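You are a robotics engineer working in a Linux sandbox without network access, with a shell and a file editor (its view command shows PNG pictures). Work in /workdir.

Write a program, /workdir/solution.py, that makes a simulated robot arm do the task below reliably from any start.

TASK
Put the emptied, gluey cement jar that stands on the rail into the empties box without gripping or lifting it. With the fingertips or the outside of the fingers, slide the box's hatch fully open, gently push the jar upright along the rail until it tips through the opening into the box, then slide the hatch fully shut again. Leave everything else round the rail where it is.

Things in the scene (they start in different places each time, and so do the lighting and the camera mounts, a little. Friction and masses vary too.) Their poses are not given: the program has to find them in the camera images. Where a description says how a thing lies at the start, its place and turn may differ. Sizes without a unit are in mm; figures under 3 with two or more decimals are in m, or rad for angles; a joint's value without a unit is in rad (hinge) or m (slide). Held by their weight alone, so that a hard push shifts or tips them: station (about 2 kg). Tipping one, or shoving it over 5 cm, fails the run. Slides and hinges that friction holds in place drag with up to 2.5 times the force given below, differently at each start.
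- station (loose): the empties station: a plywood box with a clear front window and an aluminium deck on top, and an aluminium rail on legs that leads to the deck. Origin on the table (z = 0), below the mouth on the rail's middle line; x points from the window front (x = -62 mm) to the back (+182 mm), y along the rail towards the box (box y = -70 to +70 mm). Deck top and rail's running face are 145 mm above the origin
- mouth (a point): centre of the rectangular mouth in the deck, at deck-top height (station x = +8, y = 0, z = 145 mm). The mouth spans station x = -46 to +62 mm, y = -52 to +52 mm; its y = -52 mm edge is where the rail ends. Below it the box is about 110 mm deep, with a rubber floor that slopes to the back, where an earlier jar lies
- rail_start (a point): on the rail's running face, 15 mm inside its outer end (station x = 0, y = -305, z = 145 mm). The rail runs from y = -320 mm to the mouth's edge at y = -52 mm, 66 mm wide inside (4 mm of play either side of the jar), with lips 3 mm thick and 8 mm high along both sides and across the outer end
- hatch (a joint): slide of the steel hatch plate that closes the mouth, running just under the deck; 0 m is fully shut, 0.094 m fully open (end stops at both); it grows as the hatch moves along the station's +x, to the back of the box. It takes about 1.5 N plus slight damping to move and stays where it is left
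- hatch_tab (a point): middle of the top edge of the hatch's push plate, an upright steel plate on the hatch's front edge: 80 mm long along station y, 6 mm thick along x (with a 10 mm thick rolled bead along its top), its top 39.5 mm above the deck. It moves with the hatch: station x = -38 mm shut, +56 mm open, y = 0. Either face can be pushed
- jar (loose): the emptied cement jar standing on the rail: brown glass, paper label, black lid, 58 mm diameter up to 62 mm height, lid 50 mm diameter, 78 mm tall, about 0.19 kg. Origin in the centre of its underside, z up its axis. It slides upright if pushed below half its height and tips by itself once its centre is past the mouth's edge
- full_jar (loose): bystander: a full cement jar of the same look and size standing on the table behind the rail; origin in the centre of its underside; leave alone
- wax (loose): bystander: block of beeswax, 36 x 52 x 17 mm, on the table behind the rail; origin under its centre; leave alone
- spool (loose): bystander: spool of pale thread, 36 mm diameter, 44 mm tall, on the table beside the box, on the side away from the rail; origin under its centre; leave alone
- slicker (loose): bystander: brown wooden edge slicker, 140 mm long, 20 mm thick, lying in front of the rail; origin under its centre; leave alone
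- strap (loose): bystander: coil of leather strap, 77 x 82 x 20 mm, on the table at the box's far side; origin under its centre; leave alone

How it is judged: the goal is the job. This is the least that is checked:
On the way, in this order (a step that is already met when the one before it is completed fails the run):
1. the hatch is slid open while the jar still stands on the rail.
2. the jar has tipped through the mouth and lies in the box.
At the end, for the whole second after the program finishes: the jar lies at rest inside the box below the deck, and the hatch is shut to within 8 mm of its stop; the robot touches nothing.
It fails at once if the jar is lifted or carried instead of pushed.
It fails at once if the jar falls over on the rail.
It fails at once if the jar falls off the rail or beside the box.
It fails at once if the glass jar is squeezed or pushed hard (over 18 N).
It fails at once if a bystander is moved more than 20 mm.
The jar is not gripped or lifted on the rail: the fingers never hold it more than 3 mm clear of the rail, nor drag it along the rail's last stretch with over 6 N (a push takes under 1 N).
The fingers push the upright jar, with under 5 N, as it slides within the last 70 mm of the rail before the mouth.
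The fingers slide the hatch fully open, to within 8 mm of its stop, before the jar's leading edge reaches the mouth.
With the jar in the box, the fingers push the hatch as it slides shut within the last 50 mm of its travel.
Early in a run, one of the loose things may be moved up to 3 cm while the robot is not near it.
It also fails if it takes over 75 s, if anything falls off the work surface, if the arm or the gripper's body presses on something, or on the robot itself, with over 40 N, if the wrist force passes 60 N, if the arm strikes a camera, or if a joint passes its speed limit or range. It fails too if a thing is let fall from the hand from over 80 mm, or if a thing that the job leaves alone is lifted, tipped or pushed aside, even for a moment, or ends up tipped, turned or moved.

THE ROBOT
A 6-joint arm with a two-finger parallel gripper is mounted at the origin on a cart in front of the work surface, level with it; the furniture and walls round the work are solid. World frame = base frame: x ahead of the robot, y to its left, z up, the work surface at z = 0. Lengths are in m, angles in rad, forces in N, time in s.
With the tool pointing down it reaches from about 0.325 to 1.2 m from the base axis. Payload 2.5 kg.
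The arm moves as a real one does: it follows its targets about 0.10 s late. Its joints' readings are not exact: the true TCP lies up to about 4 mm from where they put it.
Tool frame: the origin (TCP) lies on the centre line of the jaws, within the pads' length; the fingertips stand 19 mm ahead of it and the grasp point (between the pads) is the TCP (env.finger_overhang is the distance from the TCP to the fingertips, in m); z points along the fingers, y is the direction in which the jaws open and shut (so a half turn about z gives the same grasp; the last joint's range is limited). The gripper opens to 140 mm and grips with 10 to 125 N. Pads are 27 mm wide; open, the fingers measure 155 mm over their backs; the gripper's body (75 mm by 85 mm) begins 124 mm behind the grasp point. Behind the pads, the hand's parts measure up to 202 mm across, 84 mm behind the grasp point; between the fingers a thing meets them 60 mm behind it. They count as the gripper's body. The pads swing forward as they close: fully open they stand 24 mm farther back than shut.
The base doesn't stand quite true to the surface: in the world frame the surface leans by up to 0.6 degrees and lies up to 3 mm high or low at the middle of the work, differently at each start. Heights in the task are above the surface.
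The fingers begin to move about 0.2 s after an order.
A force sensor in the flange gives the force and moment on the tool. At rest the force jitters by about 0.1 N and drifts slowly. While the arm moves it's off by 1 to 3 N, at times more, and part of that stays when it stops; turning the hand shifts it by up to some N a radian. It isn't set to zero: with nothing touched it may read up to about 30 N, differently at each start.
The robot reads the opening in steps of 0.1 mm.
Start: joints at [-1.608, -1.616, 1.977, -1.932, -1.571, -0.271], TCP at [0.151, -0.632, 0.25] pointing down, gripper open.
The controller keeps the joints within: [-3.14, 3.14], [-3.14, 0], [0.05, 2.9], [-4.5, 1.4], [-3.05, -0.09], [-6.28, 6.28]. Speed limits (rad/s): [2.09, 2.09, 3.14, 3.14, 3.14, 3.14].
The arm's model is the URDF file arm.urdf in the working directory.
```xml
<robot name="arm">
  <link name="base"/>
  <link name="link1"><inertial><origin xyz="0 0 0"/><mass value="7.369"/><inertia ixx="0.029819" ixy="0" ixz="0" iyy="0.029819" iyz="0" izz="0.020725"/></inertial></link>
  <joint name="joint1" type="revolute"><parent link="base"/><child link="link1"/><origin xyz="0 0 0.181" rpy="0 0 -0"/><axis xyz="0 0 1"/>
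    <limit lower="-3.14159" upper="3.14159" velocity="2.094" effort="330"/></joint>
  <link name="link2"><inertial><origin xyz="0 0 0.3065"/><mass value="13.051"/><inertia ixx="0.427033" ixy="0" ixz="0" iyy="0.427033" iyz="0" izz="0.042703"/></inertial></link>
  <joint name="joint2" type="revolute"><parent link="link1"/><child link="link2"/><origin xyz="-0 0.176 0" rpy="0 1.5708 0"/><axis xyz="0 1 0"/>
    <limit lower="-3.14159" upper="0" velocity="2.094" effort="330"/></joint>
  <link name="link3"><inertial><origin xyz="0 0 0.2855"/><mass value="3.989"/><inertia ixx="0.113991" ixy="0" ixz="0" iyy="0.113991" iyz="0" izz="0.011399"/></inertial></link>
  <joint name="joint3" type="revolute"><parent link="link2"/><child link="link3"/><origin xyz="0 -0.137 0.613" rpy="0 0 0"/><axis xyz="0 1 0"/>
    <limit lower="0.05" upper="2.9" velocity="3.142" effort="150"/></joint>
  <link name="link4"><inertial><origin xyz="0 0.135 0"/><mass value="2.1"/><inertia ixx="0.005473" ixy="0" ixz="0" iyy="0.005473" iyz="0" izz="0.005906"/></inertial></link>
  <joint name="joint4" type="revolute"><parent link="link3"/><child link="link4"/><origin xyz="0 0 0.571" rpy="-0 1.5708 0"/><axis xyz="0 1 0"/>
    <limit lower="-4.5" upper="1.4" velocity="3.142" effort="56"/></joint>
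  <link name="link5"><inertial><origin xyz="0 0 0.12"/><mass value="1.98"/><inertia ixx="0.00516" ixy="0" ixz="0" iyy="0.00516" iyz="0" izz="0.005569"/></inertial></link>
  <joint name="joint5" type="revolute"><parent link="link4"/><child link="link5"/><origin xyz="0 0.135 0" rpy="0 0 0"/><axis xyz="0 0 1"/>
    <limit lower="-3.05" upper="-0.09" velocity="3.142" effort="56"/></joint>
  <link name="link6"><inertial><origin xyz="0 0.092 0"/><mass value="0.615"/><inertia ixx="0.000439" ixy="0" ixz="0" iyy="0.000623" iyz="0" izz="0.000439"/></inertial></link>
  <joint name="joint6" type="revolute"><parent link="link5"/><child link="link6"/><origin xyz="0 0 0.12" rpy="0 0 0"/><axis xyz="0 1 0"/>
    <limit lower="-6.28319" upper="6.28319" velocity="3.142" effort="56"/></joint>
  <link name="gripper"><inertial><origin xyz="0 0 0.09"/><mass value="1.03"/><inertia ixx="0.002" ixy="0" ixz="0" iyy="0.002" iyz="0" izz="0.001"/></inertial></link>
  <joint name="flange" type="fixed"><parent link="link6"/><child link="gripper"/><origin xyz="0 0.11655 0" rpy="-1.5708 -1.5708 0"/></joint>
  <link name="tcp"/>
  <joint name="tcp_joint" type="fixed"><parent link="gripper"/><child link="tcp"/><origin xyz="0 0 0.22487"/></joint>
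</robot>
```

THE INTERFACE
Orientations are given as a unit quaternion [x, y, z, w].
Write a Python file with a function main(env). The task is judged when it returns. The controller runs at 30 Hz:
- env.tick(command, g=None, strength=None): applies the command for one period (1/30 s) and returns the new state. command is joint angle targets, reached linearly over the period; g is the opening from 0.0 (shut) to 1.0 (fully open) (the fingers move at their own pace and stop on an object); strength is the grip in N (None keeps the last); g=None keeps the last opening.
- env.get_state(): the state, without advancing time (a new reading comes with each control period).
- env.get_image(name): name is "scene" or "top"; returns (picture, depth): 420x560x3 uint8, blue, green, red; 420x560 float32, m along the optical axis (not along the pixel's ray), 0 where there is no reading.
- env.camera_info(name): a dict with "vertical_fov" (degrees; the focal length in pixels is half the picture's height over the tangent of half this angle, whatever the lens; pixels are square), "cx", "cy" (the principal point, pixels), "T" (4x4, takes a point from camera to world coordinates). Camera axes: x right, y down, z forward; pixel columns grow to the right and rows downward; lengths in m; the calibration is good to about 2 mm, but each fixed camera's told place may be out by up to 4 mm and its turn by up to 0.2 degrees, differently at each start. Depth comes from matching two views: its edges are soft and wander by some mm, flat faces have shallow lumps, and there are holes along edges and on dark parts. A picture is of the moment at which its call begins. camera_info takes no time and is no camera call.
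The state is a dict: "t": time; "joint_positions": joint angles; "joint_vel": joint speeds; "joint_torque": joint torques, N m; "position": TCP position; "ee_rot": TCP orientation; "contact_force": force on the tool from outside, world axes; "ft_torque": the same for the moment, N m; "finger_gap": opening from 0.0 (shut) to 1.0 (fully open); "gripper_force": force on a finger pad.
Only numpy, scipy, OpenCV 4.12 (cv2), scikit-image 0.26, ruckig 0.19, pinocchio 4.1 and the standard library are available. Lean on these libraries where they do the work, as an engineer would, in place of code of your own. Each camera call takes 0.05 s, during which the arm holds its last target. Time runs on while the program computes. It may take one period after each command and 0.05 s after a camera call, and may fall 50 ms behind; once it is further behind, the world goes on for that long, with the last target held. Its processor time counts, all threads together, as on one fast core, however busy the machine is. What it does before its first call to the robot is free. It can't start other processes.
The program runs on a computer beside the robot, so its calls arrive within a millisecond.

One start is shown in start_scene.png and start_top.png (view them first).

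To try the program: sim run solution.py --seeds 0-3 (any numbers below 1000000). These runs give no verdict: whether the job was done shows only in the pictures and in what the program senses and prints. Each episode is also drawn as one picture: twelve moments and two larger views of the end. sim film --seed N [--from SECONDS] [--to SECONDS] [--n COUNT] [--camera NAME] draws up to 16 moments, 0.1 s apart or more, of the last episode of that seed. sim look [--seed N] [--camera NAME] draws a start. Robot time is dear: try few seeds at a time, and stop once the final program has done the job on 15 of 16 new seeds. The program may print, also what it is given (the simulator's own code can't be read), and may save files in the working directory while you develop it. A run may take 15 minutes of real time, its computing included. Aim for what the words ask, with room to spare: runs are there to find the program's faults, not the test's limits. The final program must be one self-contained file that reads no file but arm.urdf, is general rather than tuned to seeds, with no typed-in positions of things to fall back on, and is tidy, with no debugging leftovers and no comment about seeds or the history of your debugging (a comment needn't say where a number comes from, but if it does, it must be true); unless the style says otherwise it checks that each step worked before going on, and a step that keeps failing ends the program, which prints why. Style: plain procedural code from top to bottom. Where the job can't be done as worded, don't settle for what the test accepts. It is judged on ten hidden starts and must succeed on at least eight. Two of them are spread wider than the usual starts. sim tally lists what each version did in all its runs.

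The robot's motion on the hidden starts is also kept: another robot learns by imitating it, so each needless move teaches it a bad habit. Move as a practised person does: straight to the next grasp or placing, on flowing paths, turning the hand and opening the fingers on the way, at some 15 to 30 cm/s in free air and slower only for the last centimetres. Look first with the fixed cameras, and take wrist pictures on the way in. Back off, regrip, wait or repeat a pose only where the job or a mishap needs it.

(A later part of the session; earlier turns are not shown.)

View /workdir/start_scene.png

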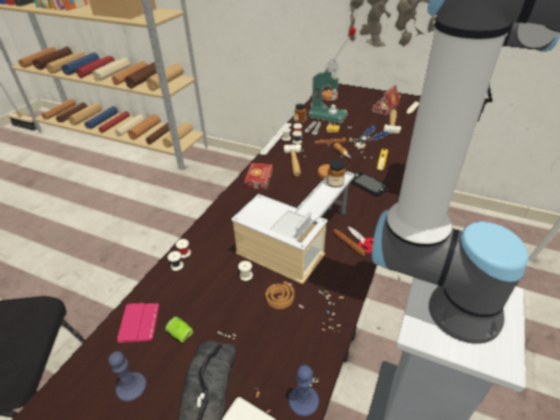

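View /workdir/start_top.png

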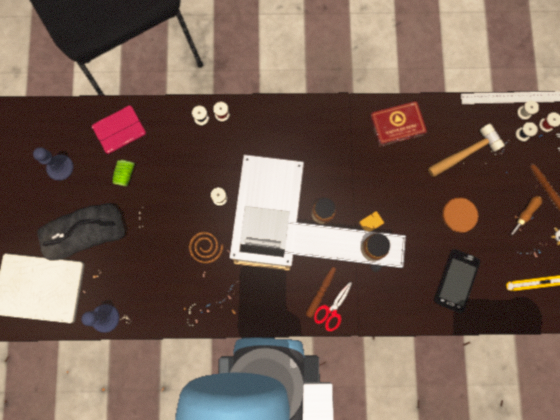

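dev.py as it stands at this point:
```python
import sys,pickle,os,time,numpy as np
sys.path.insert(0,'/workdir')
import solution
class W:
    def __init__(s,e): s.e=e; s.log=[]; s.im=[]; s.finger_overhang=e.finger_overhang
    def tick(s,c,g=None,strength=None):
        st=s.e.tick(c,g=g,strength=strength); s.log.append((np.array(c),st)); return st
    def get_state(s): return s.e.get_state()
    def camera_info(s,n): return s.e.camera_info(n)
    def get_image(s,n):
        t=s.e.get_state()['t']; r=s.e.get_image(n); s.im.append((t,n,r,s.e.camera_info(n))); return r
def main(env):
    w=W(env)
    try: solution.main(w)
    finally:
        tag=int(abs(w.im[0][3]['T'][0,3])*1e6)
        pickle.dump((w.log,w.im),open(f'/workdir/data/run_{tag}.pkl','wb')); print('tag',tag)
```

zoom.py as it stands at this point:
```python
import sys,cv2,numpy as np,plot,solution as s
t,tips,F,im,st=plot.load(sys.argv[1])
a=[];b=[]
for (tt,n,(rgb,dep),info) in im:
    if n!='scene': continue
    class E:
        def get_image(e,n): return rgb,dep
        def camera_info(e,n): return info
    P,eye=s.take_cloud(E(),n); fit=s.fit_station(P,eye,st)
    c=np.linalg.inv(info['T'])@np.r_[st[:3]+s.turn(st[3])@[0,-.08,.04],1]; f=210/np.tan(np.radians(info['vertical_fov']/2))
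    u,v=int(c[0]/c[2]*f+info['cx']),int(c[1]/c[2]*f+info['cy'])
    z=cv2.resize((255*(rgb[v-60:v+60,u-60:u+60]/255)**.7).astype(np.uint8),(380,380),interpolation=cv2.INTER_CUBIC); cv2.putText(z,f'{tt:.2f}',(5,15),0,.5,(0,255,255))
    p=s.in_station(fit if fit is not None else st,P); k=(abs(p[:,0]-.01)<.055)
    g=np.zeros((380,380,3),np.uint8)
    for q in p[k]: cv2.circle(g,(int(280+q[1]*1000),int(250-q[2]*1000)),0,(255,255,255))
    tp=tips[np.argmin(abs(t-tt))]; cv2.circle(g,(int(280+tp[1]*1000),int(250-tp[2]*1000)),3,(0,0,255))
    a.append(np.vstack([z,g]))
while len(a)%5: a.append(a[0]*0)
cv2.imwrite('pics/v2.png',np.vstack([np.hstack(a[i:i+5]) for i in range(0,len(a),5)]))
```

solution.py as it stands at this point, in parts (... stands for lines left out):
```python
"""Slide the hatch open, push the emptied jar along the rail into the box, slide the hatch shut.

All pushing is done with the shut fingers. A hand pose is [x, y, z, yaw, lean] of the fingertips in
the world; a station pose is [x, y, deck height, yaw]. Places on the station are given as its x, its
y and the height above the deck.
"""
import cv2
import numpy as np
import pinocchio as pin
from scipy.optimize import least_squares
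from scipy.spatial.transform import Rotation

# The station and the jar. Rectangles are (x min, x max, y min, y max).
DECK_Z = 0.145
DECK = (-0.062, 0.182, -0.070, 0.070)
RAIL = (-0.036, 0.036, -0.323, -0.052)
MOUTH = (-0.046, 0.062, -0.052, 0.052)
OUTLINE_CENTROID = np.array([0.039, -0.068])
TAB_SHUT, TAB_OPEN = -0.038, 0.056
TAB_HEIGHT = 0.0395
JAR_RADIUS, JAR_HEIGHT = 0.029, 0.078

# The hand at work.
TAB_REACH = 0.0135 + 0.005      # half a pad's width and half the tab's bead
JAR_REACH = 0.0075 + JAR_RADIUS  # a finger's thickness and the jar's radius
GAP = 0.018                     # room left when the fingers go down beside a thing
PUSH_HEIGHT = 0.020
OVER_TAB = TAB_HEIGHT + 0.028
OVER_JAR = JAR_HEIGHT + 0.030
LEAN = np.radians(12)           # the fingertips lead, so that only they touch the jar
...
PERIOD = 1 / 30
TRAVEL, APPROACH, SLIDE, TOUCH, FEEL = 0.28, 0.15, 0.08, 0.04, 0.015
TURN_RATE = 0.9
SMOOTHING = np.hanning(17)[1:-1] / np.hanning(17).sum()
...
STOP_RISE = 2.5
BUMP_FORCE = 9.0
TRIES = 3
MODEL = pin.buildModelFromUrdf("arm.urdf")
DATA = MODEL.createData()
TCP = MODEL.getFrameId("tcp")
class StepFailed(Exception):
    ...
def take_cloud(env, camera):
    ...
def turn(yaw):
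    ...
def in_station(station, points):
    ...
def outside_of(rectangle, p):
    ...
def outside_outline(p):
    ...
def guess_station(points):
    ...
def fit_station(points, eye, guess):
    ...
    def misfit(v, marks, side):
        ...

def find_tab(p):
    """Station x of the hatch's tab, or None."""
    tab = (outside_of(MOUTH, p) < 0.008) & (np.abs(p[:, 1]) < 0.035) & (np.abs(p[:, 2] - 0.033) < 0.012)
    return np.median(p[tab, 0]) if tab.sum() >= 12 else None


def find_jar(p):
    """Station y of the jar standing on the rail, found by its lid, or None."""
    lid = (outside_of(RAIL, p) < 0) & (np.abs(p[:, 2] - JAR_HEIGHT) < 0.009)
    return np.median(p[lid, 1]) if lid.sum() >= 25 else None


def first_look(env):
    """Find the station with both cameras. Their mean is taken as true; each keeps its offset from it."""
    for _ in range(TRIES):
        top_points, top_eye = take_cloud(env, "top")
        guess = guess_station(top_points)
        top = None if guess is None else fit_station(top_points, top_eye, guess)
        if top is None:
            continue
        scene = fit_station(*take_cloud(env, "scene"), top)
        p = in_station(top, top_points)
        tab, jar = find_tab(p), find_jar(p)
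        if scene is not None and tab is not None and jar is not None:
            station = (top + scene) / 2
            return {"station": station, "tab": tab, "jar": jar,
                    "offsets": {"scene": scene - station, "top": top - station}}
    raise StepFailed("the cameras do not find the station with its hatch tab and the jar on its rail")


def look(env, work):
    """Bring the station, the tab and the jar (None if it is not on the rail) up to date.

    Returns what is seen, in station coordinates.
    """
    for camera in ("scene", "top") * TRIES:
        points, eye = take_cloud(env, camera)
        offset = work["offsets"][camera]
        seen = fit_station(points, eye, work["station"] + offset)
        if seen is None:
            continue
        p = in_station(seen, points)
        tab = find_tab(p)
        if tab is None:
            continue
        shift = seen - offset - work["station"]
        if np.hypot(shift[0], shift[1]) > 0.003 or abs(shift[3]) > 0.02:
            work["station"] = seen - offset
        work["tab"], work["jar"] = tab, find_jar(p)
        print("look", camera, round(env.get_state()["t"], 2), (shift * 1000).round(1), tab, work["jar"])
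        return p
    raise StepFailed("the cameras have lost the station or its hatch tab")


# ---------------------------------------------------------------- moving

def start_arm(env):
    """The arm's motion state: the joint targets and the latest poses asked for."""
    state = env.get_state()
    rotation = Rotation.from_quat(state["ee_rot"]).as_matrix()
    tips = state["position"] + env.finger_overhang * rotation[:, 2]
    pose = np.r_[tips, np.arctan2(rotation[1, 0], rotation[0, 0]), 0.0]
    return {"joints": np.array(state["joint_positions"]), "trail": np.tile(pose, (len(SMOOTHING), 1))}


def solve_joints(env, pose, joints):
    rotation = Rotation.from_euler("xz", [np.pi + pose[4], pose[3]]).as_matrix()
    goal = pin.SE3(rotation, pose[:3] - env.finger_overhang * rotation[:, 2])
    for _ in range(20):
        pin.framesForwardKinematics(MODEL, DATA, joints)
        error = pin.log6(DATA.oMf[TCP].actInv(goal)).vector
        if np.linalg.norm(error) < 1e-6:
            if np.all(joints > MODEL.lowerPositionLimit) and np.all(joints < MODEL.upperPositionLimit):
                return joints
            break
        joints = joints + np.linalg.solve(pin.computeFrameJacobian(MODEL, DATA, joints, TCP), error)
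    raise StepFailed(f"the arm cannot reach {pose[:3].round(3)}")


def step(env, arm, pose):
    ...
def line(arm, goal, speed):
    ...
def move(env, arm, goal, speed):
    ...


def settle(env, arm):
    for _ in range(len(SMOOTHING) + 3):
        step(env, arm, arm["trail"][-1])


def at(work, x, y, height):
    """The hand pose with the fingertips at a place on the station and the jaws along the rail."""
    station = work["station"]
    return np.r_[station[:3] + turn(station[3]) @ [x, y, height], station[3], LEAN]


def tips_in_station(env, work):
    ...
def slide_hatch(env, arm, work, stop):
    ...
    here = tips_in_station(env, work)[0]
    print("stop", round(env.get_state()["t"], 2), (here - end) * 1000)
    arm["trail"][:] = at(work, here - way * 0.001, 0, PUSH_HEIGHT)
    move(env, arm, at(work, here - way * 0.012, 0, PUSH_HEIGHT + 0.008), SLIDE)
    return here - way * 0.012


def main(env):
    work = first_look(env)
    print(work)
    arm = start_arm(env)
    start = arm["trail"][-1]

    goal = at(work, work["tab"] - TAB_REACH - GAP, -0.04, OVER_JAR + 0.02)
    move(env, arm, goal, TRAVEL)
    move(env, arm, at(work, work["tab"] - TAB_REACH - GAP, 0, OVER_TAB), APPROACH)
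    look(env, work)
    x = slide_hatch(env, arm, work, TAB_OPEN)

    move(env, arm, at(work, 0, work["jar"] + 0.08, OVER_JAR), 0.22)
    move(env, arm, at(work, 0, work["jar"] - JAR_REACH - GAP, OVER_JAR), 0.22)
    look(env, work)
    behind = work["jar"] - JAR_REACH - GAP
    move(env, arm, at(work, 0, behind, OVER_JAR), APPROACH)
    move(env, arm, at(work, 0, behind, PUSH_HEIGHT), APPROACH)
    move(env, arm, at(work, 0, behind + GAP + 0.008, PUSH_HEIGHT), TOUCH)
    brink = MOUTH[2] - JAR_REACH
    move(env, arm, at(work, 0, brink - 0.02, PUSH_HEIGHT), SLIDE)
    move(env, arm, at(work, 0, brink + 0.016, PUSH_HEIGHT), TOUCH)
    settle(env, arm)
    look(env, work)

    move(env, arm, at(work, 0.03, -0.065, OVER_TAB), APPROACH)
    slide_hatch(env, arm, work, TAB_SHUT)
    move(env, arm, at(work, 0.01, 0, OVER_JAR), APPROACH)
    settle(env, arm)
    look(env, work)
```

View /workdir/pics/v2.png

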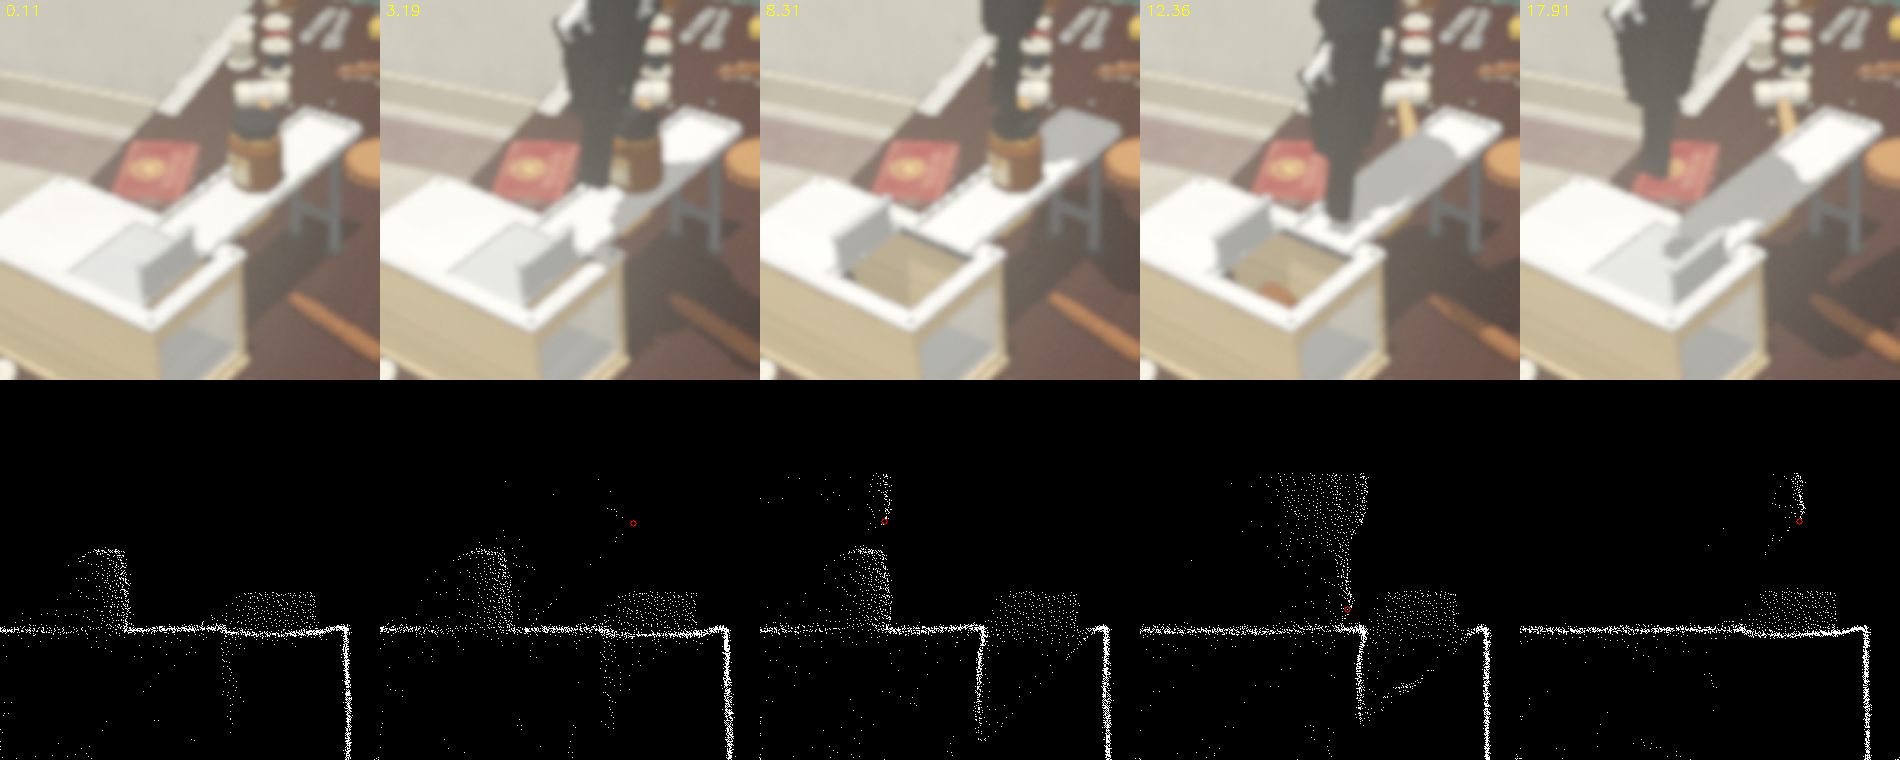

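```bash
cd /workdir; python3 - <<'E'
s=open('solution.py').read()

s=s.replace('''All pushing is done with the shut fingers. A hand pose is [x, y, z, yaw, lean] of the fingertips in
the world; a station pose is [x, y, deck height, yaw]. Places on the station are given as its x, its
y and the height above the deck.
"""
import cv2''','''All pushing is done with the shut fingers, their jaws turned along the rail: their narrow sides push
the hatch's tab and the flat back of one finger pushes the jar. The cameras find things and check
each step; the hatch's end stops are found by feel.

A hand pose is [x, y, z, yaw, lean] of the fingertips in the world; a station pose is [x, y, deck z,
yaw]. Places on the station are given as its x, its y and the height above the deck.
"""
import cv2''')
a=s.index('# The hand at work.'); b=s.index('MODEL = ')
s=s[:a]+'''# Where the fingertips go.
TAB_REACH = 0.0135 + 0.005       # half a pad's width and half the tab's bead
JAR_REACH = 0.0075 + JAR_RADIUS  # a finger's thickness and the jar's radius
GAP = 0.018                      # room left when the fingers go down beside a thing
PAST_BRINK = 0.020               # how far the push goes on once the jar's centre is at the mouth
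PUSH_HEIGHT = 0.020
OVER_TAB = TAB_HEIGHT + 0.028
OVER_JAR = JAR_HEIGHT + 0.030
LEAN = np.radians(12)            # the fingertips lead, so that only they touch the jar
BASE_CLEARANCE = 0.45            # least distance from the base axis halfway to the station

# Speeds (m/s, rad/s) and the weights of the running mean that smooths the motion.
TRAVEL, HOP, APPROACH, SLIDE, TOUCH, FEEL = 0.28, 0.22, 0.15, 0.08, 0.04, 0.015
TURN_RATE = 0.9
PERIOD = 1 / 30
SMOOTHING = np.hanning(17)[1:-1] / np.hanning(17).sum()

# Forces (N).
STOP_RISE = 2.5    # an end stop raises the force this much above the hatch's drag ...
STOP_FORCE = 4.0   # ... and to more than the hatch can drag
BUMP_FORCE = 10.0

HATCH_TOLERANCE = 0.006
TRIES = 3

'''+s[b:]

a=s.index('def find_jar'); b=s.index('def first_look')
s=s[:a]+'''def find_jar(p):
    """Station y of the jar standing on the rail, found by its lid, or None."""
    lid = (np.abs(p[:, 0]) < RAIL[1]) & (p[:, 1] > RAIL[2]) & (p[:, 1] < 0) & (np.abs(p[:, 2] - JAR_HEIGHT) < 0.006)
    if lid.sum() < 25:
        return None
    y = p[lid, 1]
    return np.percentile(y[np.abs(y - np.median(y)) < 0.045], [5, 95]).mean()


def way_is_clear(p):
    """Whether nothing of a jar's bulk is left on the rail or sticks out of the mouth."""
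    lane = (np.abs(p[:, 0]) < JAR_RADIUS) & (p[:, 1] > RAIL[2]) & (p[:, 1] < MOUTH[3]) & (p[:, 2] < 0.05)
    floor = np.where(outside_of(MOUTH, p) < -0.012, -0.008, 0.015)
    return np.sum(lane & (p[:, 2] > floor)) < 60


'''+s[b:]

s=s.replace('''            return {"station": station, "tab": tab, "jar": jar,
''','''            return {"station": station, "tab": tab, "jar": jar, "doubt": 0.016,
''').replace('''    """Find the station with both cameras. Their mean is taken as true; each keeps its offset from it."""
''','''    """Find the station with both cameras and return what is known of the work.

    The cameras' mean is taken as the station's pose, and each camera keeps its offset from it.
    "doubt" is how far the hatch's stops may lie from where the arm expects them.
    """
''')
a=s.index('def look('); b=s.index('# ---------------------------------------------------------------- moving')
s=s[:a]+'''def look(env, work):
    """Bring the station and the tab up to date; return the points seen, in station coordinates."""
    for camera in ("scene", "top") * TRIES:
        points, eye = take_cloud(env, camera)
        offset = work["offsets"][camera]
        seen = fit_station(points, eye, work["station"] + offset)
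        if seen is None:
            continue
        shift = seen - offset - work["station"]
        if np.hypot(shift[0], shift[1]) > 0.004 or abs(shift[3]) > 0.02:
            work["station"] = seen - offset
            print(f"the station has moved by {np.hypot(shift[0], shift[1]) * 1000:.0f} mm")
        p = in_station(seen, points)
        tab = find_tab(p)
        if tab is not None:
            work["tab"] = tab
            return p
    raise StepFailed("the cameras have lost the station or its hatch tab")


'''+s[b:]

a=s.index('def start_arm'); b=s.index('def solve_joints')
s=s[:a]+'''def fingertips(env):
    state = env.get_state()
    return state["position"] + Rotation.from_quat(state["ee_rot"]).apply([0, 0, env.finger_overhang])


def start_arm(env):
    """The arm's motion state: its joint targets and the trail of poses last asked for."""
    state = env.get_state()
    across = Rotation.from_quat(state["ee_rot"]).apply([1, 0, 0])
    pose = np.r_[fingertips(env), np.arctan2(across[1], across[0]), 0.0]
    return {"joints": np.array(state["joint_positions"]), "trail": np.tile(pose, (len(SMOOTHING), 1))}


'''+s[b:]

a=s.index('def at(work')
s=s[:a]+'''def halt(env, arm, retreat):
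    """Drop the rest of the motion and give way by a small step from where the fingertips are."""
    arm["trail"][:, :3] = fingertips(env) + retreat


def at(work, x, y, height):
    """The hand pose with the fingertips at a place on the station and the jaws along the rail."""
    station = work["station"]
    return np.r_[station[:3] + turn(station[3]) @ [x, y, height], station[3], LEAN]


def push(env, arm, work, legs, free_force):
    """Follow (pose, speed) legs among the things. On a bump, back out upwards and return False."""
    for goal, speed in legs:
        for pose in line(arm, goal, speed):
            force = step(env, arm, pose)["contact_force"] - free_force
            if np.linalg.norm(force) > BUMP_FORCE:
                print("the fingers bumped into something")
                away = force / np.linalg.norm(force)
                halt(env, arm, 0.002 * away)
                x, y, _ = in_station(work["station"], fingertips(env) + 0.015 * away)
                move(env, arm, at(work, x, y, OVER_JAR), APPROACH)
                return False
    return True


def feel_for_stop(env, arm, goal, direction, free_force):
    """Creep towards a pose until the pushing force jumps; return whether it did."""
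    forces = []
    for pose in line(arm, goal, FEEL):
        forces.append((free_force - step(env, arm, pose)["contact_force"]) @ direction)
        drag = np.median(forces[-14:])
        if forces[-1] > min(max(drag + STOP_RISE, STOP_FORCE), BUMP_FORCE):
            halt(env, arm, -0.0015 * direction)
            return True
    return False


# ---------------------------------------------------------------- the job

def travel_to_station(env, arm, work):
    """Sweep in above the jar's height, shutting the fingers and turning the hand on the way."""
    goal = at(work, work["tab"] - TAB_REACH - GAP, -0.04, OVER_JAR + 0.02)
    halfway = (arm["trail"][-1] + goal) / 2
    halfway[:2] *= max(1.0, BASE_CLEARANCE / np.linalg.norm(halfway[:2]))
    move(env, arm, halfway, TRAVEL)
    move(env, arm, goal, TRAVEL)


def go_over_tab(env, arm, work, stop):
    """Head for the place above the side of the tab that faces away from the stop."""
    move(env, arm, at(work, work["tab"] - np.sign(stop) * (TAB_REACH + GAP), 0, OVER_TAB), APPROACH)


def slide_hatch(env, arm, work, stop):
    """Go down beside the tab and push it to an end stop.

    Returns how far along station x the stop was felt from where it was expected, or None.
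    """
    way = np.sign(stop)
    direction = way * turn(work["station"][3])[:, 0]
    touch, end = work["tab"] - way * TAB_REACH, stop - way * TAB_REACH
    free_force = env.get_state()["contact_force"]
    legs = [(at(work, touch - way * GAP, 0, OVER_TAB), APPROACH),
            (at(work, touch - way * GAP, 0, PUSH_HEIGHT), APPROACH)]
    for x, speed in ((touch + way * 0.005, TOUCH), (end - way * work["doubt"], SLIDE)):
        if way * (end - x) >= work["doubt"] - 1e-9:
            legs.append((at(work, x, 0, PUSH_HEIGHT), speed))
    if not push(env, arm, work, legs, free_force):
        return None
    if feel_for_stop(env, arm, at(work, end + way * 0.02, 0, PUSH_HEIGHT), direction, free_force):
        return in_station(work["station"], fingertips(env))[0] - end
    move(env, arm, at(work, end - way * GAP, 0, OVER_JAR), APPROACH)
    return None


def go_over_jar(env, arm, work):
    """Hop over the jar to the place above its far side, and look where it stands now."""
    height = arm["trail"][-1][2] - work["station"][2]
    if height < OVER_JAR - 0.005:
        move(env, arm, at(work, 0, min(work["jar"] + 0.08, -0.04), OVER_JAR), HOP)
    move(env, arm, at(work, 0, work["jar"] - JAR_REACH - GAP, OVER_JAR), HOP)
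    for _ in range(TRIES):
        jar = find_jar(look(env, work))
        if jar is not None:
            if abs(jar - work["jar"]) > 0.005:
                work["jar"] = jar
            return
        settle(env, arm)
    raise StepFailed("no jar is seen standing on the rail")


def open_hatch(env, arm, work):
    """Ends above the jar, ready to go down behind it."""
    for _ in range(TRIES):
        go_over_tab(env, arm, work, TAB_OPEN)
        look(env, work)
        error = slide_hatch(env, arm, work, TAB_OPEN)
        go_over_jar(env, arm, work)
        if abs(work["tab"] - TAB_OPEN) < HATCH_TOLERANCE:
            print(f"hatch open: seen at {(work['tab'] - TAB_SHUT) * 1000:.0f} mm")
            if error is not None:
                trust_touch(work, error)
            return
        print("the hatch is not fully open yet")
        move(env, arm, at(work, 0, -0.04, OVER_JAR), HOP)
    raise StepFailed("the hatch does not open fully")


def trust_touch(work, error):
    """Shift the station along its x to where the arm felt it, which cancels camera and arm errors."""
    shift = np.r_[error * turn(work["station"][3])[:, 0], 0]
    work["station"] = work["station"] + shift
    work["offsets"] = {camera: offset - shift for camera, offset in work["offsets"].items()}
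    work["doubt"] = 0.008


def push_jar_in(env, arm, work):
    """Ends above the tab, ready to go down behind it."""
    brink = MOUTH[2] - JAR_REACH
    for _ in range(TRIES):
        touch = work["jar"] - JAR_REACH
        legs = [(at(work, 0, touch - GAP, OVER_JAR), APPROACH),
                (at(work, 0, touch - GAP, PUSH_HEIGHT), APPROACH),
                (at(work, 0, touch + 0.008, PUSH_HEIGHT), TOUCH),
                (at(work, 0, max(brink - 0.02, touch + 0.008), PUSH_HEIGHT), SLIDE),
                (at(work, 0, max(brink, touch) + PAST_BRINK, PUSH_HEIGHT), TOUCH)]
        if push(env, arm, work, legs, env.get_state()["contact_force"]):
            move(env, arm, at(work, 0.03, brink + PAST_BRINK, OVER_TAB), APPROACH)
            go_over_tab(env, arm, work, TAB_SHUT)
            if way_is_clear(look(env, work)):
                print("jar in the box: rail and mouth are seen clear")
                return
            move(env, arm, at(work, TAB_OPEN, -0.04, OVER_JAR), APPROACH)
        print("the jar is not in the box yet")
        go_over_jar(env, arm, work)
    raise StepFailed("the jar does not drop into the box")


def shut_hatch(env, arm, work):
    """Ends at rest, clear of the station."""
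    for _ in range(TRIES):
        slide_hatch(env, arm, work, TAB_SHUT)
        move(env, arm, at(work, TAB_SHUT + TAB_REACH + 0.03, 0, OVER_JAR), APPROACH)
        settle(env, arm)
        look(env, work)
        if abs(work["tab"] - TAB_SHUT) < HATCH_TOLERANCE:
            print(f"hatch shut: seen at {(work['tab'] - TAB_SHUT) * 1000:.0f} mm")
            return
        print("the hatch is not fully shut yet")
    raise StepFailed("the hatch does not shut fully")


def main(env):
    try:
        work = first_look(env)
        arm = start_arm(env)
        travel_to_station(env, arm, work)
        open_hatch(env, arm, work)
        push_jar_in(env, arm, work)
        shut_hatch(env, arm, work)
    except StepFailed as failure:
        print(f"giving up: {failure}")
'''
s=s.replace('''    legs = [(at(work, touch - way * GAP, 0, OVER_TAB), APPROACH),
            (at(work, touch - way * GAP, 0, PUSH_HEIGHT), APPROACH)]
    for x, speed in ((touch + way * 0.005, TOUCH), (end - way * work["doubt"], SLIDE)):
        if way * (end - x) >= work["doubt"] - 1e-9:
            legs.append((at(work, x, 0, PUSH_HEIGHT), speed))
''','''    legs = [(at(work, touch - way * GAP, 0, OVER_TAB), APPROACH),
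            (at(work, touch - way * GAP, 0, PUSH_HEIGHT), APPROACH)]
    if way * (end - touch) > work["doubt"]:
        legs += [(at(work, touch, 0, PUSH_HEIGHT), TOUCH),
                 (at(work, end - way * work["doubt"], 0, PUSH_HEIGHT), SLIDE)]
''')
open('solution.py','w').write(s)

d=open('dev.py').read()
d=d.replace("def main(env):\n    w=W(env)\n","""def spy(env,name,fmt):
    f=getattr(solution,name)
    def g(*a):
        r=f(*a); print('  ',round(env.get_state()['t'],2),name,fmt(a,r)); return r
    setattr(solution,name,g)
def mm(x): return None if x is None else np.round(np.array(x)*1000,1)
def main(env):
    w=W(env)
    spy(env,'first_look',lambda a,r:(mm(r['station']),mm(r['offsets']['top'])))
    spy(env,'slide_hatch',lambda a,r:mm(r))
    spy(env,'find_jar',lambda a,r:mm(r))
    def tabn(a,r):
        p=a[0]; return mm(r),int(((solution.outside_of(solution.MOUTH,p)<0.008)&(abs(p[:,1])<.035)&(abs(p[:,2]-.033)<.012)).sum())
    spy(env,'find_tab',tabn)
    def cl(a,r):
        p=a[0];s=solution
        lane=(abs(p[:,0])<.029)&(p[:,1]>-.323)&(p[:,1]<.052)&(p[:,2]<.05)
        return int((lane&(p[:,2]>np.where(s.outside_of(s.MOUTH,p)<-.012,-.008,.015))).sum())
    spy(env,'way_is_clear',cl)
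""")
open('dev.py','w').write(d)
E
sim run dev.py --seeds 1-4 | sed 's/np.float64//g'
```

```text
seed 1: ran (18.95 s, 0.12 s of it while the program computed)
  peaks (forces smoothed over 0.04 s; joint_speed as a share of its limit): {'wrist_N': 6.71, 'joint_speed': 0.36}
  printed:
       0.17 find_tab ((-33.6), 107)
       0.17 find_jar -221.2
       0.17 first_look (array([439.5, 145.2, 142.5, 387.3]), array([-2.4,  0.6,  2.4,  1.2]))
       3.5 find_tab ((-34.7), 59)
       6.87 slide_hatch 1.8
       8.35 find_tab ((57.0), 65)
       8.35 find_jar -215.2
    hatch open: seen at 95 mm
       13.47 find_tab ((56.9), 59)
       13.47 way_is_clear 0
    jar in the box: rail and mouth are seen clear
       16.37 slide_hatch -0.8
       17.65 find_tab ((-37.6), 76)
    hatch shut: seen at 0 mm
    tag 340542
seed 2: ran (18.46 s, 0.06 s of it while the program computed)
  peaks (forces smoothed over 0.04 s; joint_speed as a share of its limit): {'wrist_N': 5.68, 'joint_speed': 0.29}
  printed:
       0.16 find_tab ((-37.3), 112)
       0.16 find_jar -192.6
       0.16 first_look (array([ 598.9,   40.5,  144. , -184.4]), array([ 1.5, -3.1,  4.6, -1.9]))
       3.38 find_tab ((-38.5), 109)
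       6.84 slide_hatch 3.3
       8.22 find_tab ((54.3), 105)
       8.22 find_jar -193.2
    hatch open: seen at 92 mm
       13.07 find_tab ((54.7), 102)
       13.07 way_is_clear 0
    jar in the box: rail and mouth are seen clear
       15.88 slide_hatch -0.3
       17.16 find_tab ((-39.4), 114)
    hatch shut: seen at -1 mm
    tag 310754
seed 3: ran (19.02 s, 0.05 s of it while the program computed)
  peaks (forces smoothed over 0.04 s; joint_speed as a share of its limit): {'wrist_N': 9.87, 'joint_speed': 0.31}
  printed:
       0.15 find_tab ((-34.8), 118)
       0.15 find_jar -232.4
       0.15 first_look (array([ 549.1,   75.1,  144.6, -105.9]), array([-0.5, -3.1, -1.6, -3.8]))
       3.4 find_tab ((-36.7), 99)
       6.73 slide_hatch 1.9
       8.25 find_tab ((54.0), 97)
       8.25 find_jar -231.0
    hatch open: seen at 92 mm
       13.6 find_tab ((54.3), 102)
       13.6 way_is_clear 0
    jar in the box: rail and mouth are seen clear
       16.43 slide_hatch -0.7
       17.72 find_tab ((-39.8), 102)
    hatch shut: seen at -2 mm
    tag 314492
seed 4: ran (19.24 s, 0.11 s of it while the program computed)
  peaks (forces smoothed over 0.04 s; joint_speed as a share of its limit): {'wrist_N': 6.45, 'joint_speed': 0.28}
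  printed:
       0.16 find_tab ((-29.8), 118)
       0.16 find_jar -222.3
       0.16 first_look (array([ 613.7,   27.9,  148.5, -184. ]), array([-3. , -0.9, -0.8, -6.3]))
       3.38 find_tab ((-32.8), 112)
       7.08 slide_hatch 7.5
       8.56 find_tab ((54.1), 97)
       8.56 find_jar -221.0
    hatch open: seen at 92 mm
       13.78 find_tab ((53.5), 93)
       13.78 way_is_clear 0
    jar in the box: rail and mouth are seen clear
       16.61 slide_hatch -0.4
       17.89 find_tab ((-39.0), 97)
    hatch shut: seen at -1 mm
    tag 338895
seed 1 drawn, picture: /workdir/pics/film_9_1.png
seed 2 drawn, picture: /workdir/pics/film_9_2.png
seed 3 drawn, picture: /workdir/pics/film_9_3.png
seed 4 drawn, picture: /workdir/pics/film_9_4.png
4 run
```

```bash
cd /workdir; python3 plot.py 340542 310754 314492 338895; python3 zoom.py 340542
```

View /workdir/pics/v.png

View /workdir/pics/v2.png

View /workdir/pics/film_9_1.png

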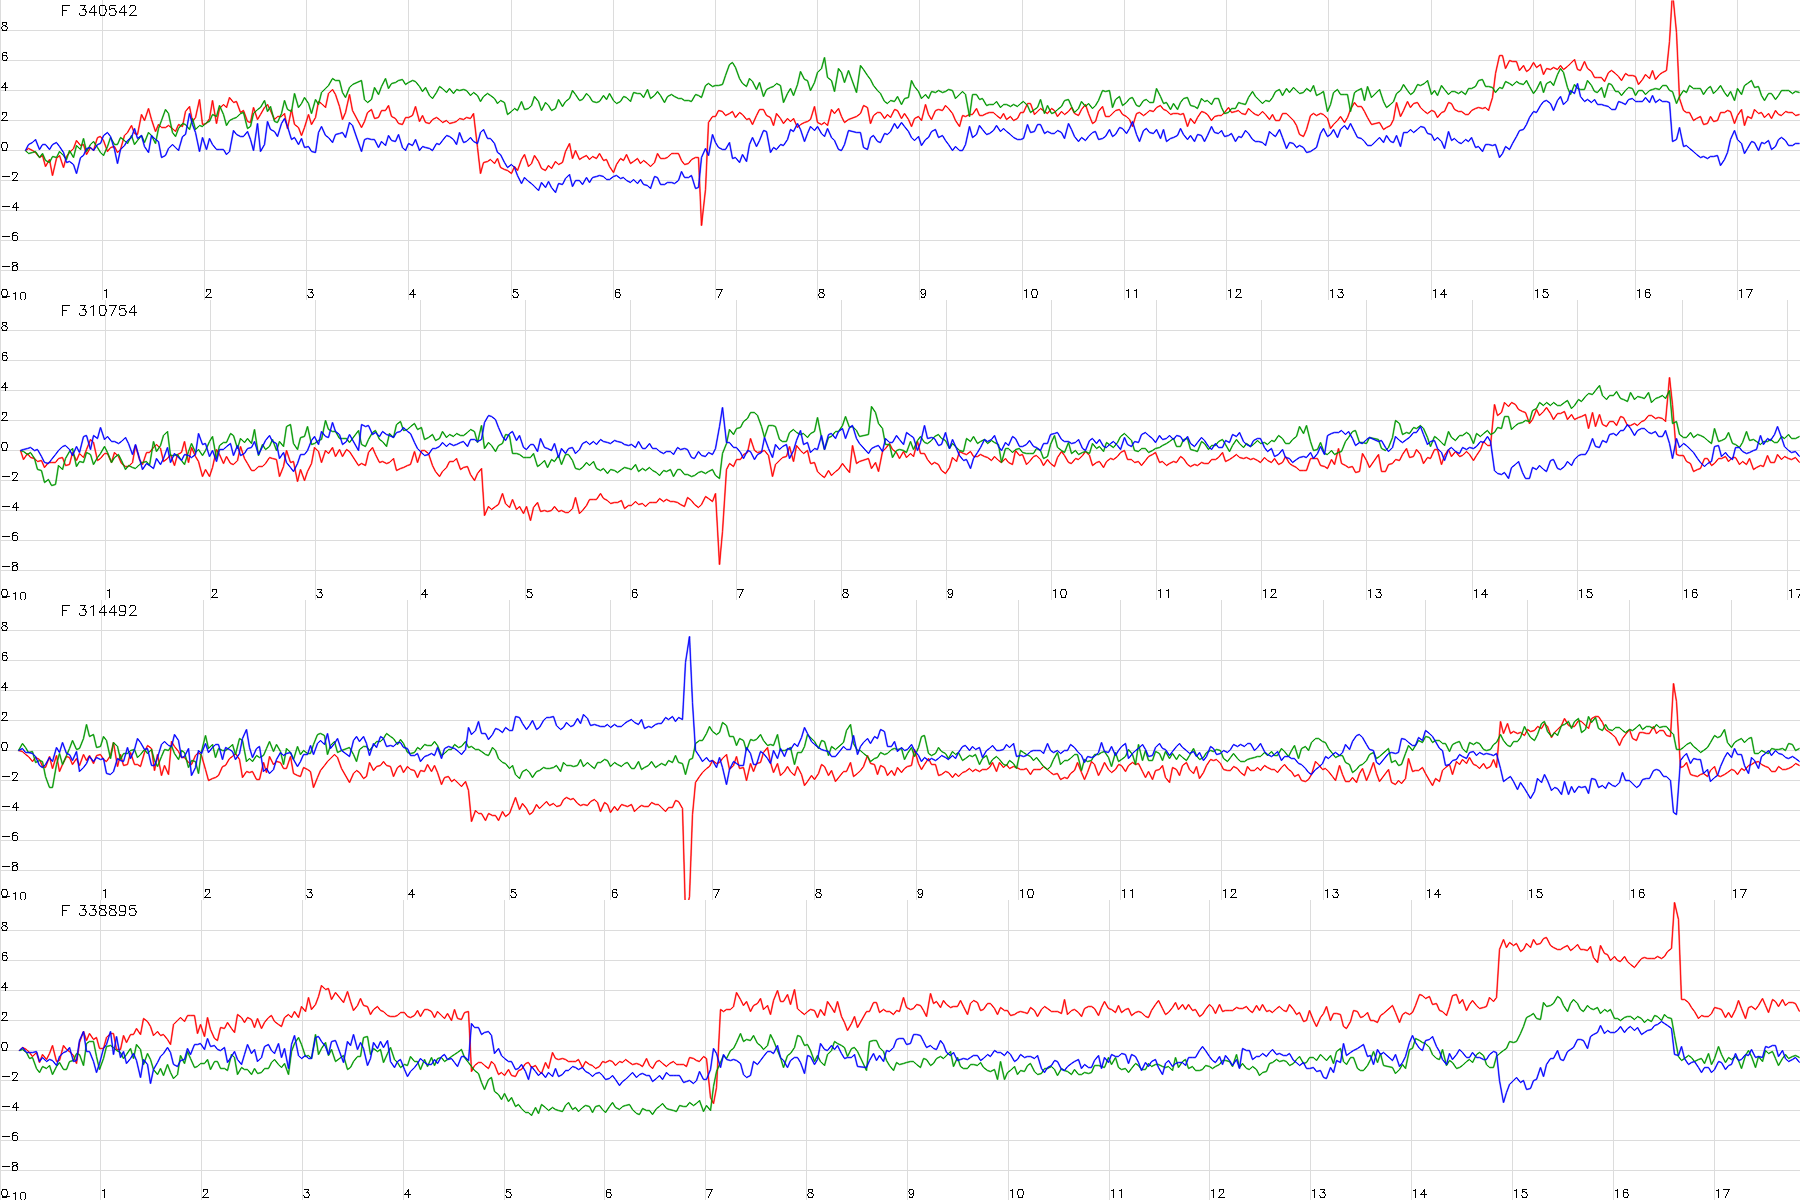

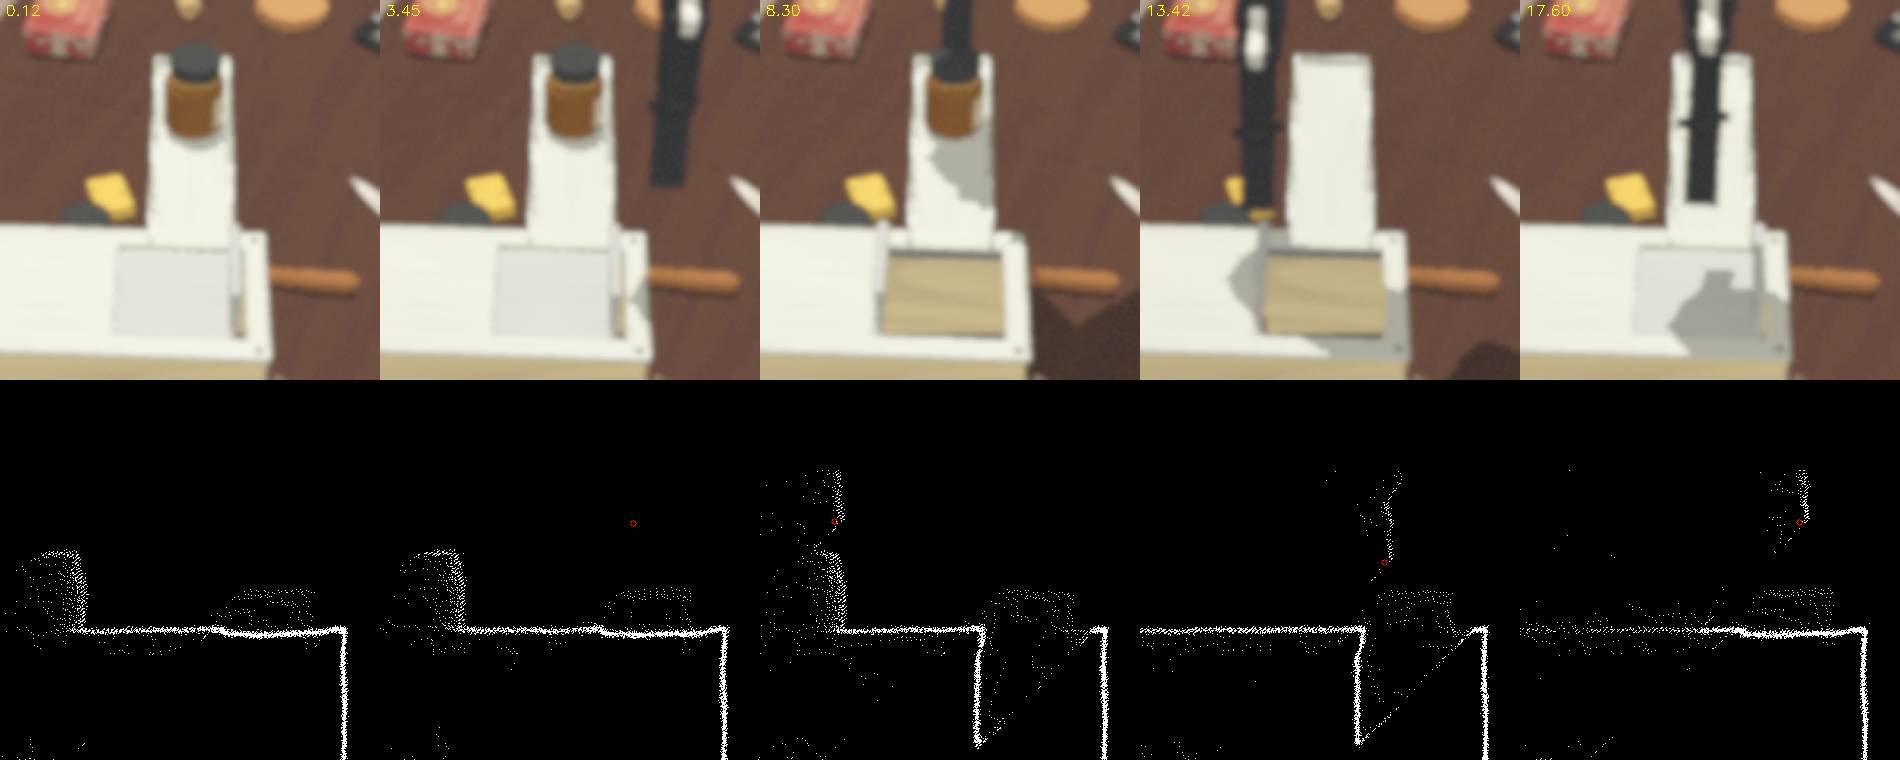

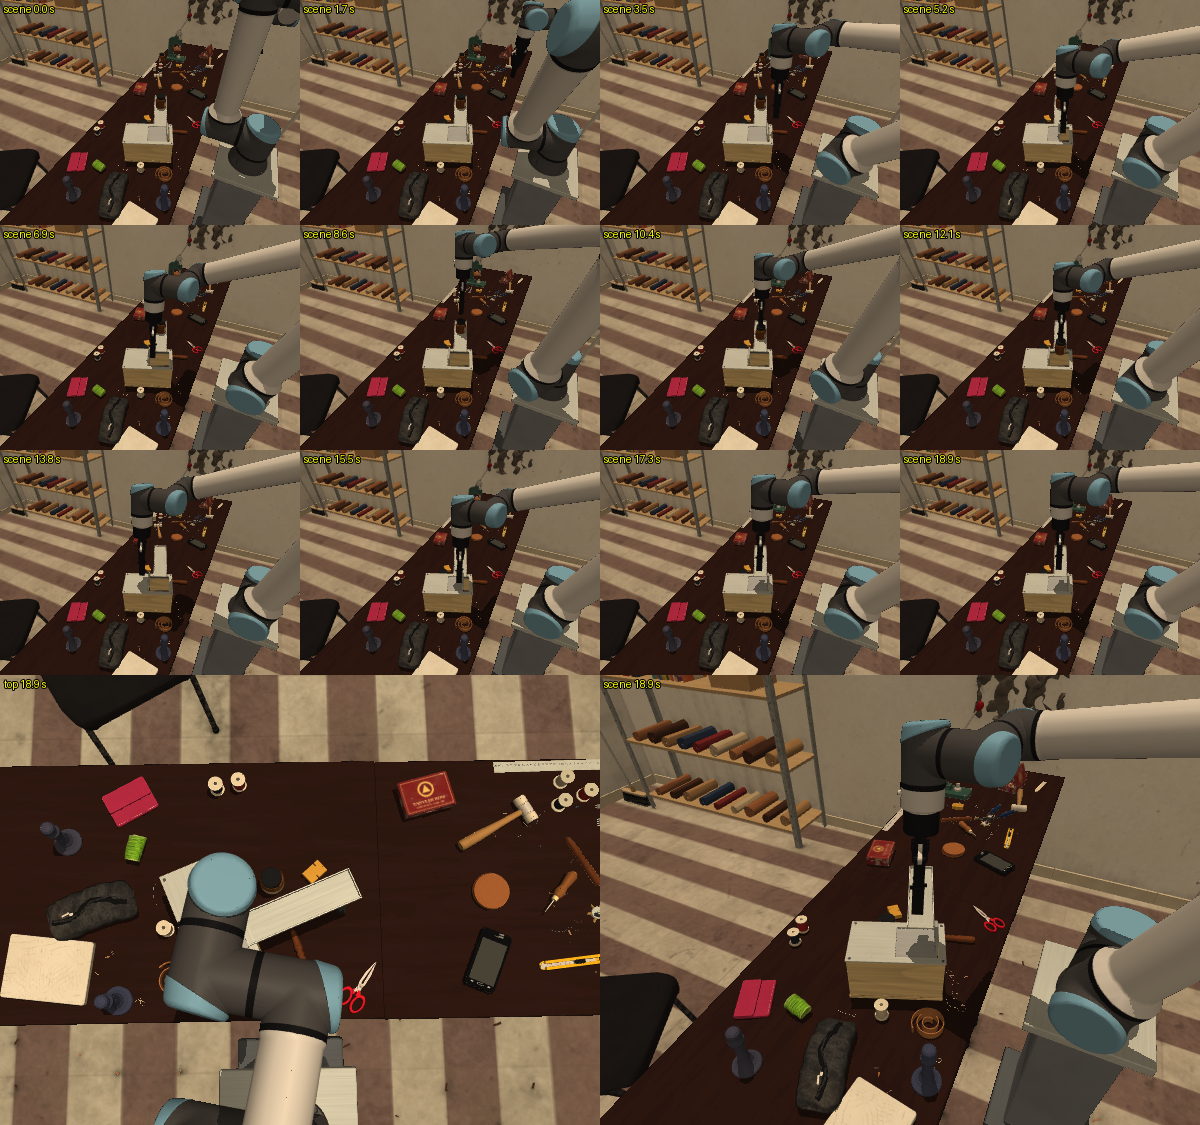

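```bash
cd /workdir; cat > marg.py <<'E'
import sys,glob,numpy as np,plot,solution as s,cv2
from scipy.optimize import least_squares
last={}
def ls(*a,**k):
    r=least_squares(*a,**k); last['r']=r; return r
s.least_squares=ls
for fn in glob.glob('data/run_*.pkl'):
    tag=fn[9:-4]; t,tips,F,im,st=plot.load(tag); ref=None; print(tag)
    for (tt,n,(rgb,dep),info) in im:
        class E:
            def get_image(e,n): return rgb,dep
            def camera_info(e,n): return info
        P,eye=s.take_cloud(E(),n); fit=s.fit_station(P,eye,st); r=last['r']
        if n=='scene' and ref is None: ref=fit
        p=s.in_station(fit,P)
        lane=(abs(p[:,0])<.029)&(p[:,1]>-.323)&(p[:,1]<.052)&(p[:,2]<.05)
        c=int((lane&(p[:,2]>np.where(s.outside_of(s.MOUTH,p)<-.012,-.008,.015))).sum())
        lid=((abs(p[:,0])<.036)&(p[:,1]>-.323)&(p[:,1]<0)&(abs(p[:,2]-.078)<.006)).sum()
        # worst fit error from displaced guesses
        w=0
        for a in np.arange(8)*np.pi/4:
          for dy in(-.1,.1):
            g=s.fit_station(P,eye,fit+[.033*np.cos(a),.033*np.sin(a),0,dy]); w=max(w,99 if g is None else np.hypot(*(g-fit)[:2])*1000)
        print('  ',n,round(tt,1),'shift',None if ref is None else ((fit-ref)*1000).round(1),'bad',round(np.mean(r.fun>.007),3),'n',len(r.fun),'lane',c,'lid',lid,'worst',round(w,1))
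E
OMP_NUM_THREADS=1 python3 marg.py
```

```text
340542
   top 0.0 shift None bad 0.001 n 5907 lane 946 lid 327 worst 0.1
   scene 0.1 shift [0. 0. 0. 0.] bad 0.004 n 2750 lane 692 lid 97 worst 0.5
   scene 3.5 shift [-0.3 -0.1  0.1 -0.5] bad 0.002 n 2783 lane 687 lid 100 worst 0.4
   scene 8.3 shift [ 0.3 -0.1  0.1 -2.7] bad 0.004 n 2850 lane 203 lid 65 worst 0.2
   scene 13.4 shift [ 0.8 -1.5 -0.   4.9] bad 0.003 n 2909 lane 0 lid 0 worst 0.2
   scene 17.6 shift [-0.1 -1.1 -0.1  2.5] bad 0.005 n 2763 lane 507 lid 5 worst 0.2
326777
   top 0.0 shift None bad 0.004 n 5099 lane 873 lid 293 worst 0.2
   scene 0.1 shift [0. 0. 0. 0.] bad 0.023 n 1497 lane 509 lid 79 worst 0.5
   scene 3.2 shift [-0.8 -0.5  0.4  0.7] bad 0.021 n 1437 lane 495 lid 65 worst 1.1
   scene 8.3 shift [ 1.1 -0.  -0.3 -1.5] bad 0.022 n 1525 lane 159 lid 82 worst 0.6
   scene 12.4 shift [ 1.3 -0.  -0.3 -3.7] bad 0.018 n 1533 lane 95 lid 29 worst 0.7
   scene 17.9 shift [ 0.2  0.1 -0.2 -0.1] bad 0.023 n 1594 lane 196 lid 0 worst 0.9
310754
   top 0.0 shift None bad 0.004 n 5335 lane 843 lid 292 worst 0.2
   scene 0.1 shift [0. 0. 0. 0.] bad 0.014 n 1875 lane 427 lid 79 worst 0.6
   scene 3.3 shift [-0.  -0.5 -0.3  2.7] bad 0.012 n 1774 lane 404 lid 25 worst 1.1
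   scene 8.2 shift [ 0.4 -0.2 -0.2  1.5] bad 0.014 n 1901 lane 180 lid 77 worst 0.8
   scene 13.0 shift [ 0.  -0.2 -0.7  5.3] bad 0.013 n 1995 lane 0 lid 0 worst 0.7
   scene 17.1 shift [-0.2 -0.4 -0.4  5.2] bad 0.014 n 1994 lane 275 lid 0 worst 0.6
314492
   top 0.0 shift None bad 0.004 n 5508 lane 812 lid 315 worst 0.2
   scene 0.1 shift [0. 0. 0. 0.] bad 0.01 n 2108 lane 476 lid 84 worst 0.4
   scene 3.4 shift [ 0.5  0.3 -0.1 -1.3] bad 0.006 n 2050 lane 435 lid 22 worst 0.6
   scene 8.2 shift [ 0.9  0.5 -0.2 -1.4] bad 0.01 n 2128 lane 156 lid 88 worst 0.5
   scene 13.6 shift [ 1.  -0.3 -0.3 -1.6] bad 0.013 n 2225 lane 0 lid 0 worst 0.4
   scene 17.7 shift [-0.6 -0.2 -0.4  3.4] bad 0.012 n 2239 lane 332 lid 2 worst 0.4
338895
   top 0.0 shift None bad 0.006 n 5567 lane 812 lid 313 worst 0.6
   scene 0.1 shift [0. 0. 0. 0.] bad 0.017 n 1701 lane 375 lid 88 worst 1.0
   scene 3.3 shift [ 0.8  0.6 -0.4 -8.2] bad 0.018 n 1560 lane 399 lid 50 worst 1.1
   scene 8.5 shift [ 0.6  0.9 -0.2 -4.6] bad 0.016 n 1614 lane 157 lid 83 worst 0.8
   scene 13.7 shift [ 0.4 -0.3 -0.1 -2.9] bad 0.018 n 1740 lane 0 lid 0 worst 1.2
   scene 17.8 shift [-0.1  0.9 -0.1  3.1] bad 0.015 n 1824 lane 247 lid 0 worst 2.2
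```

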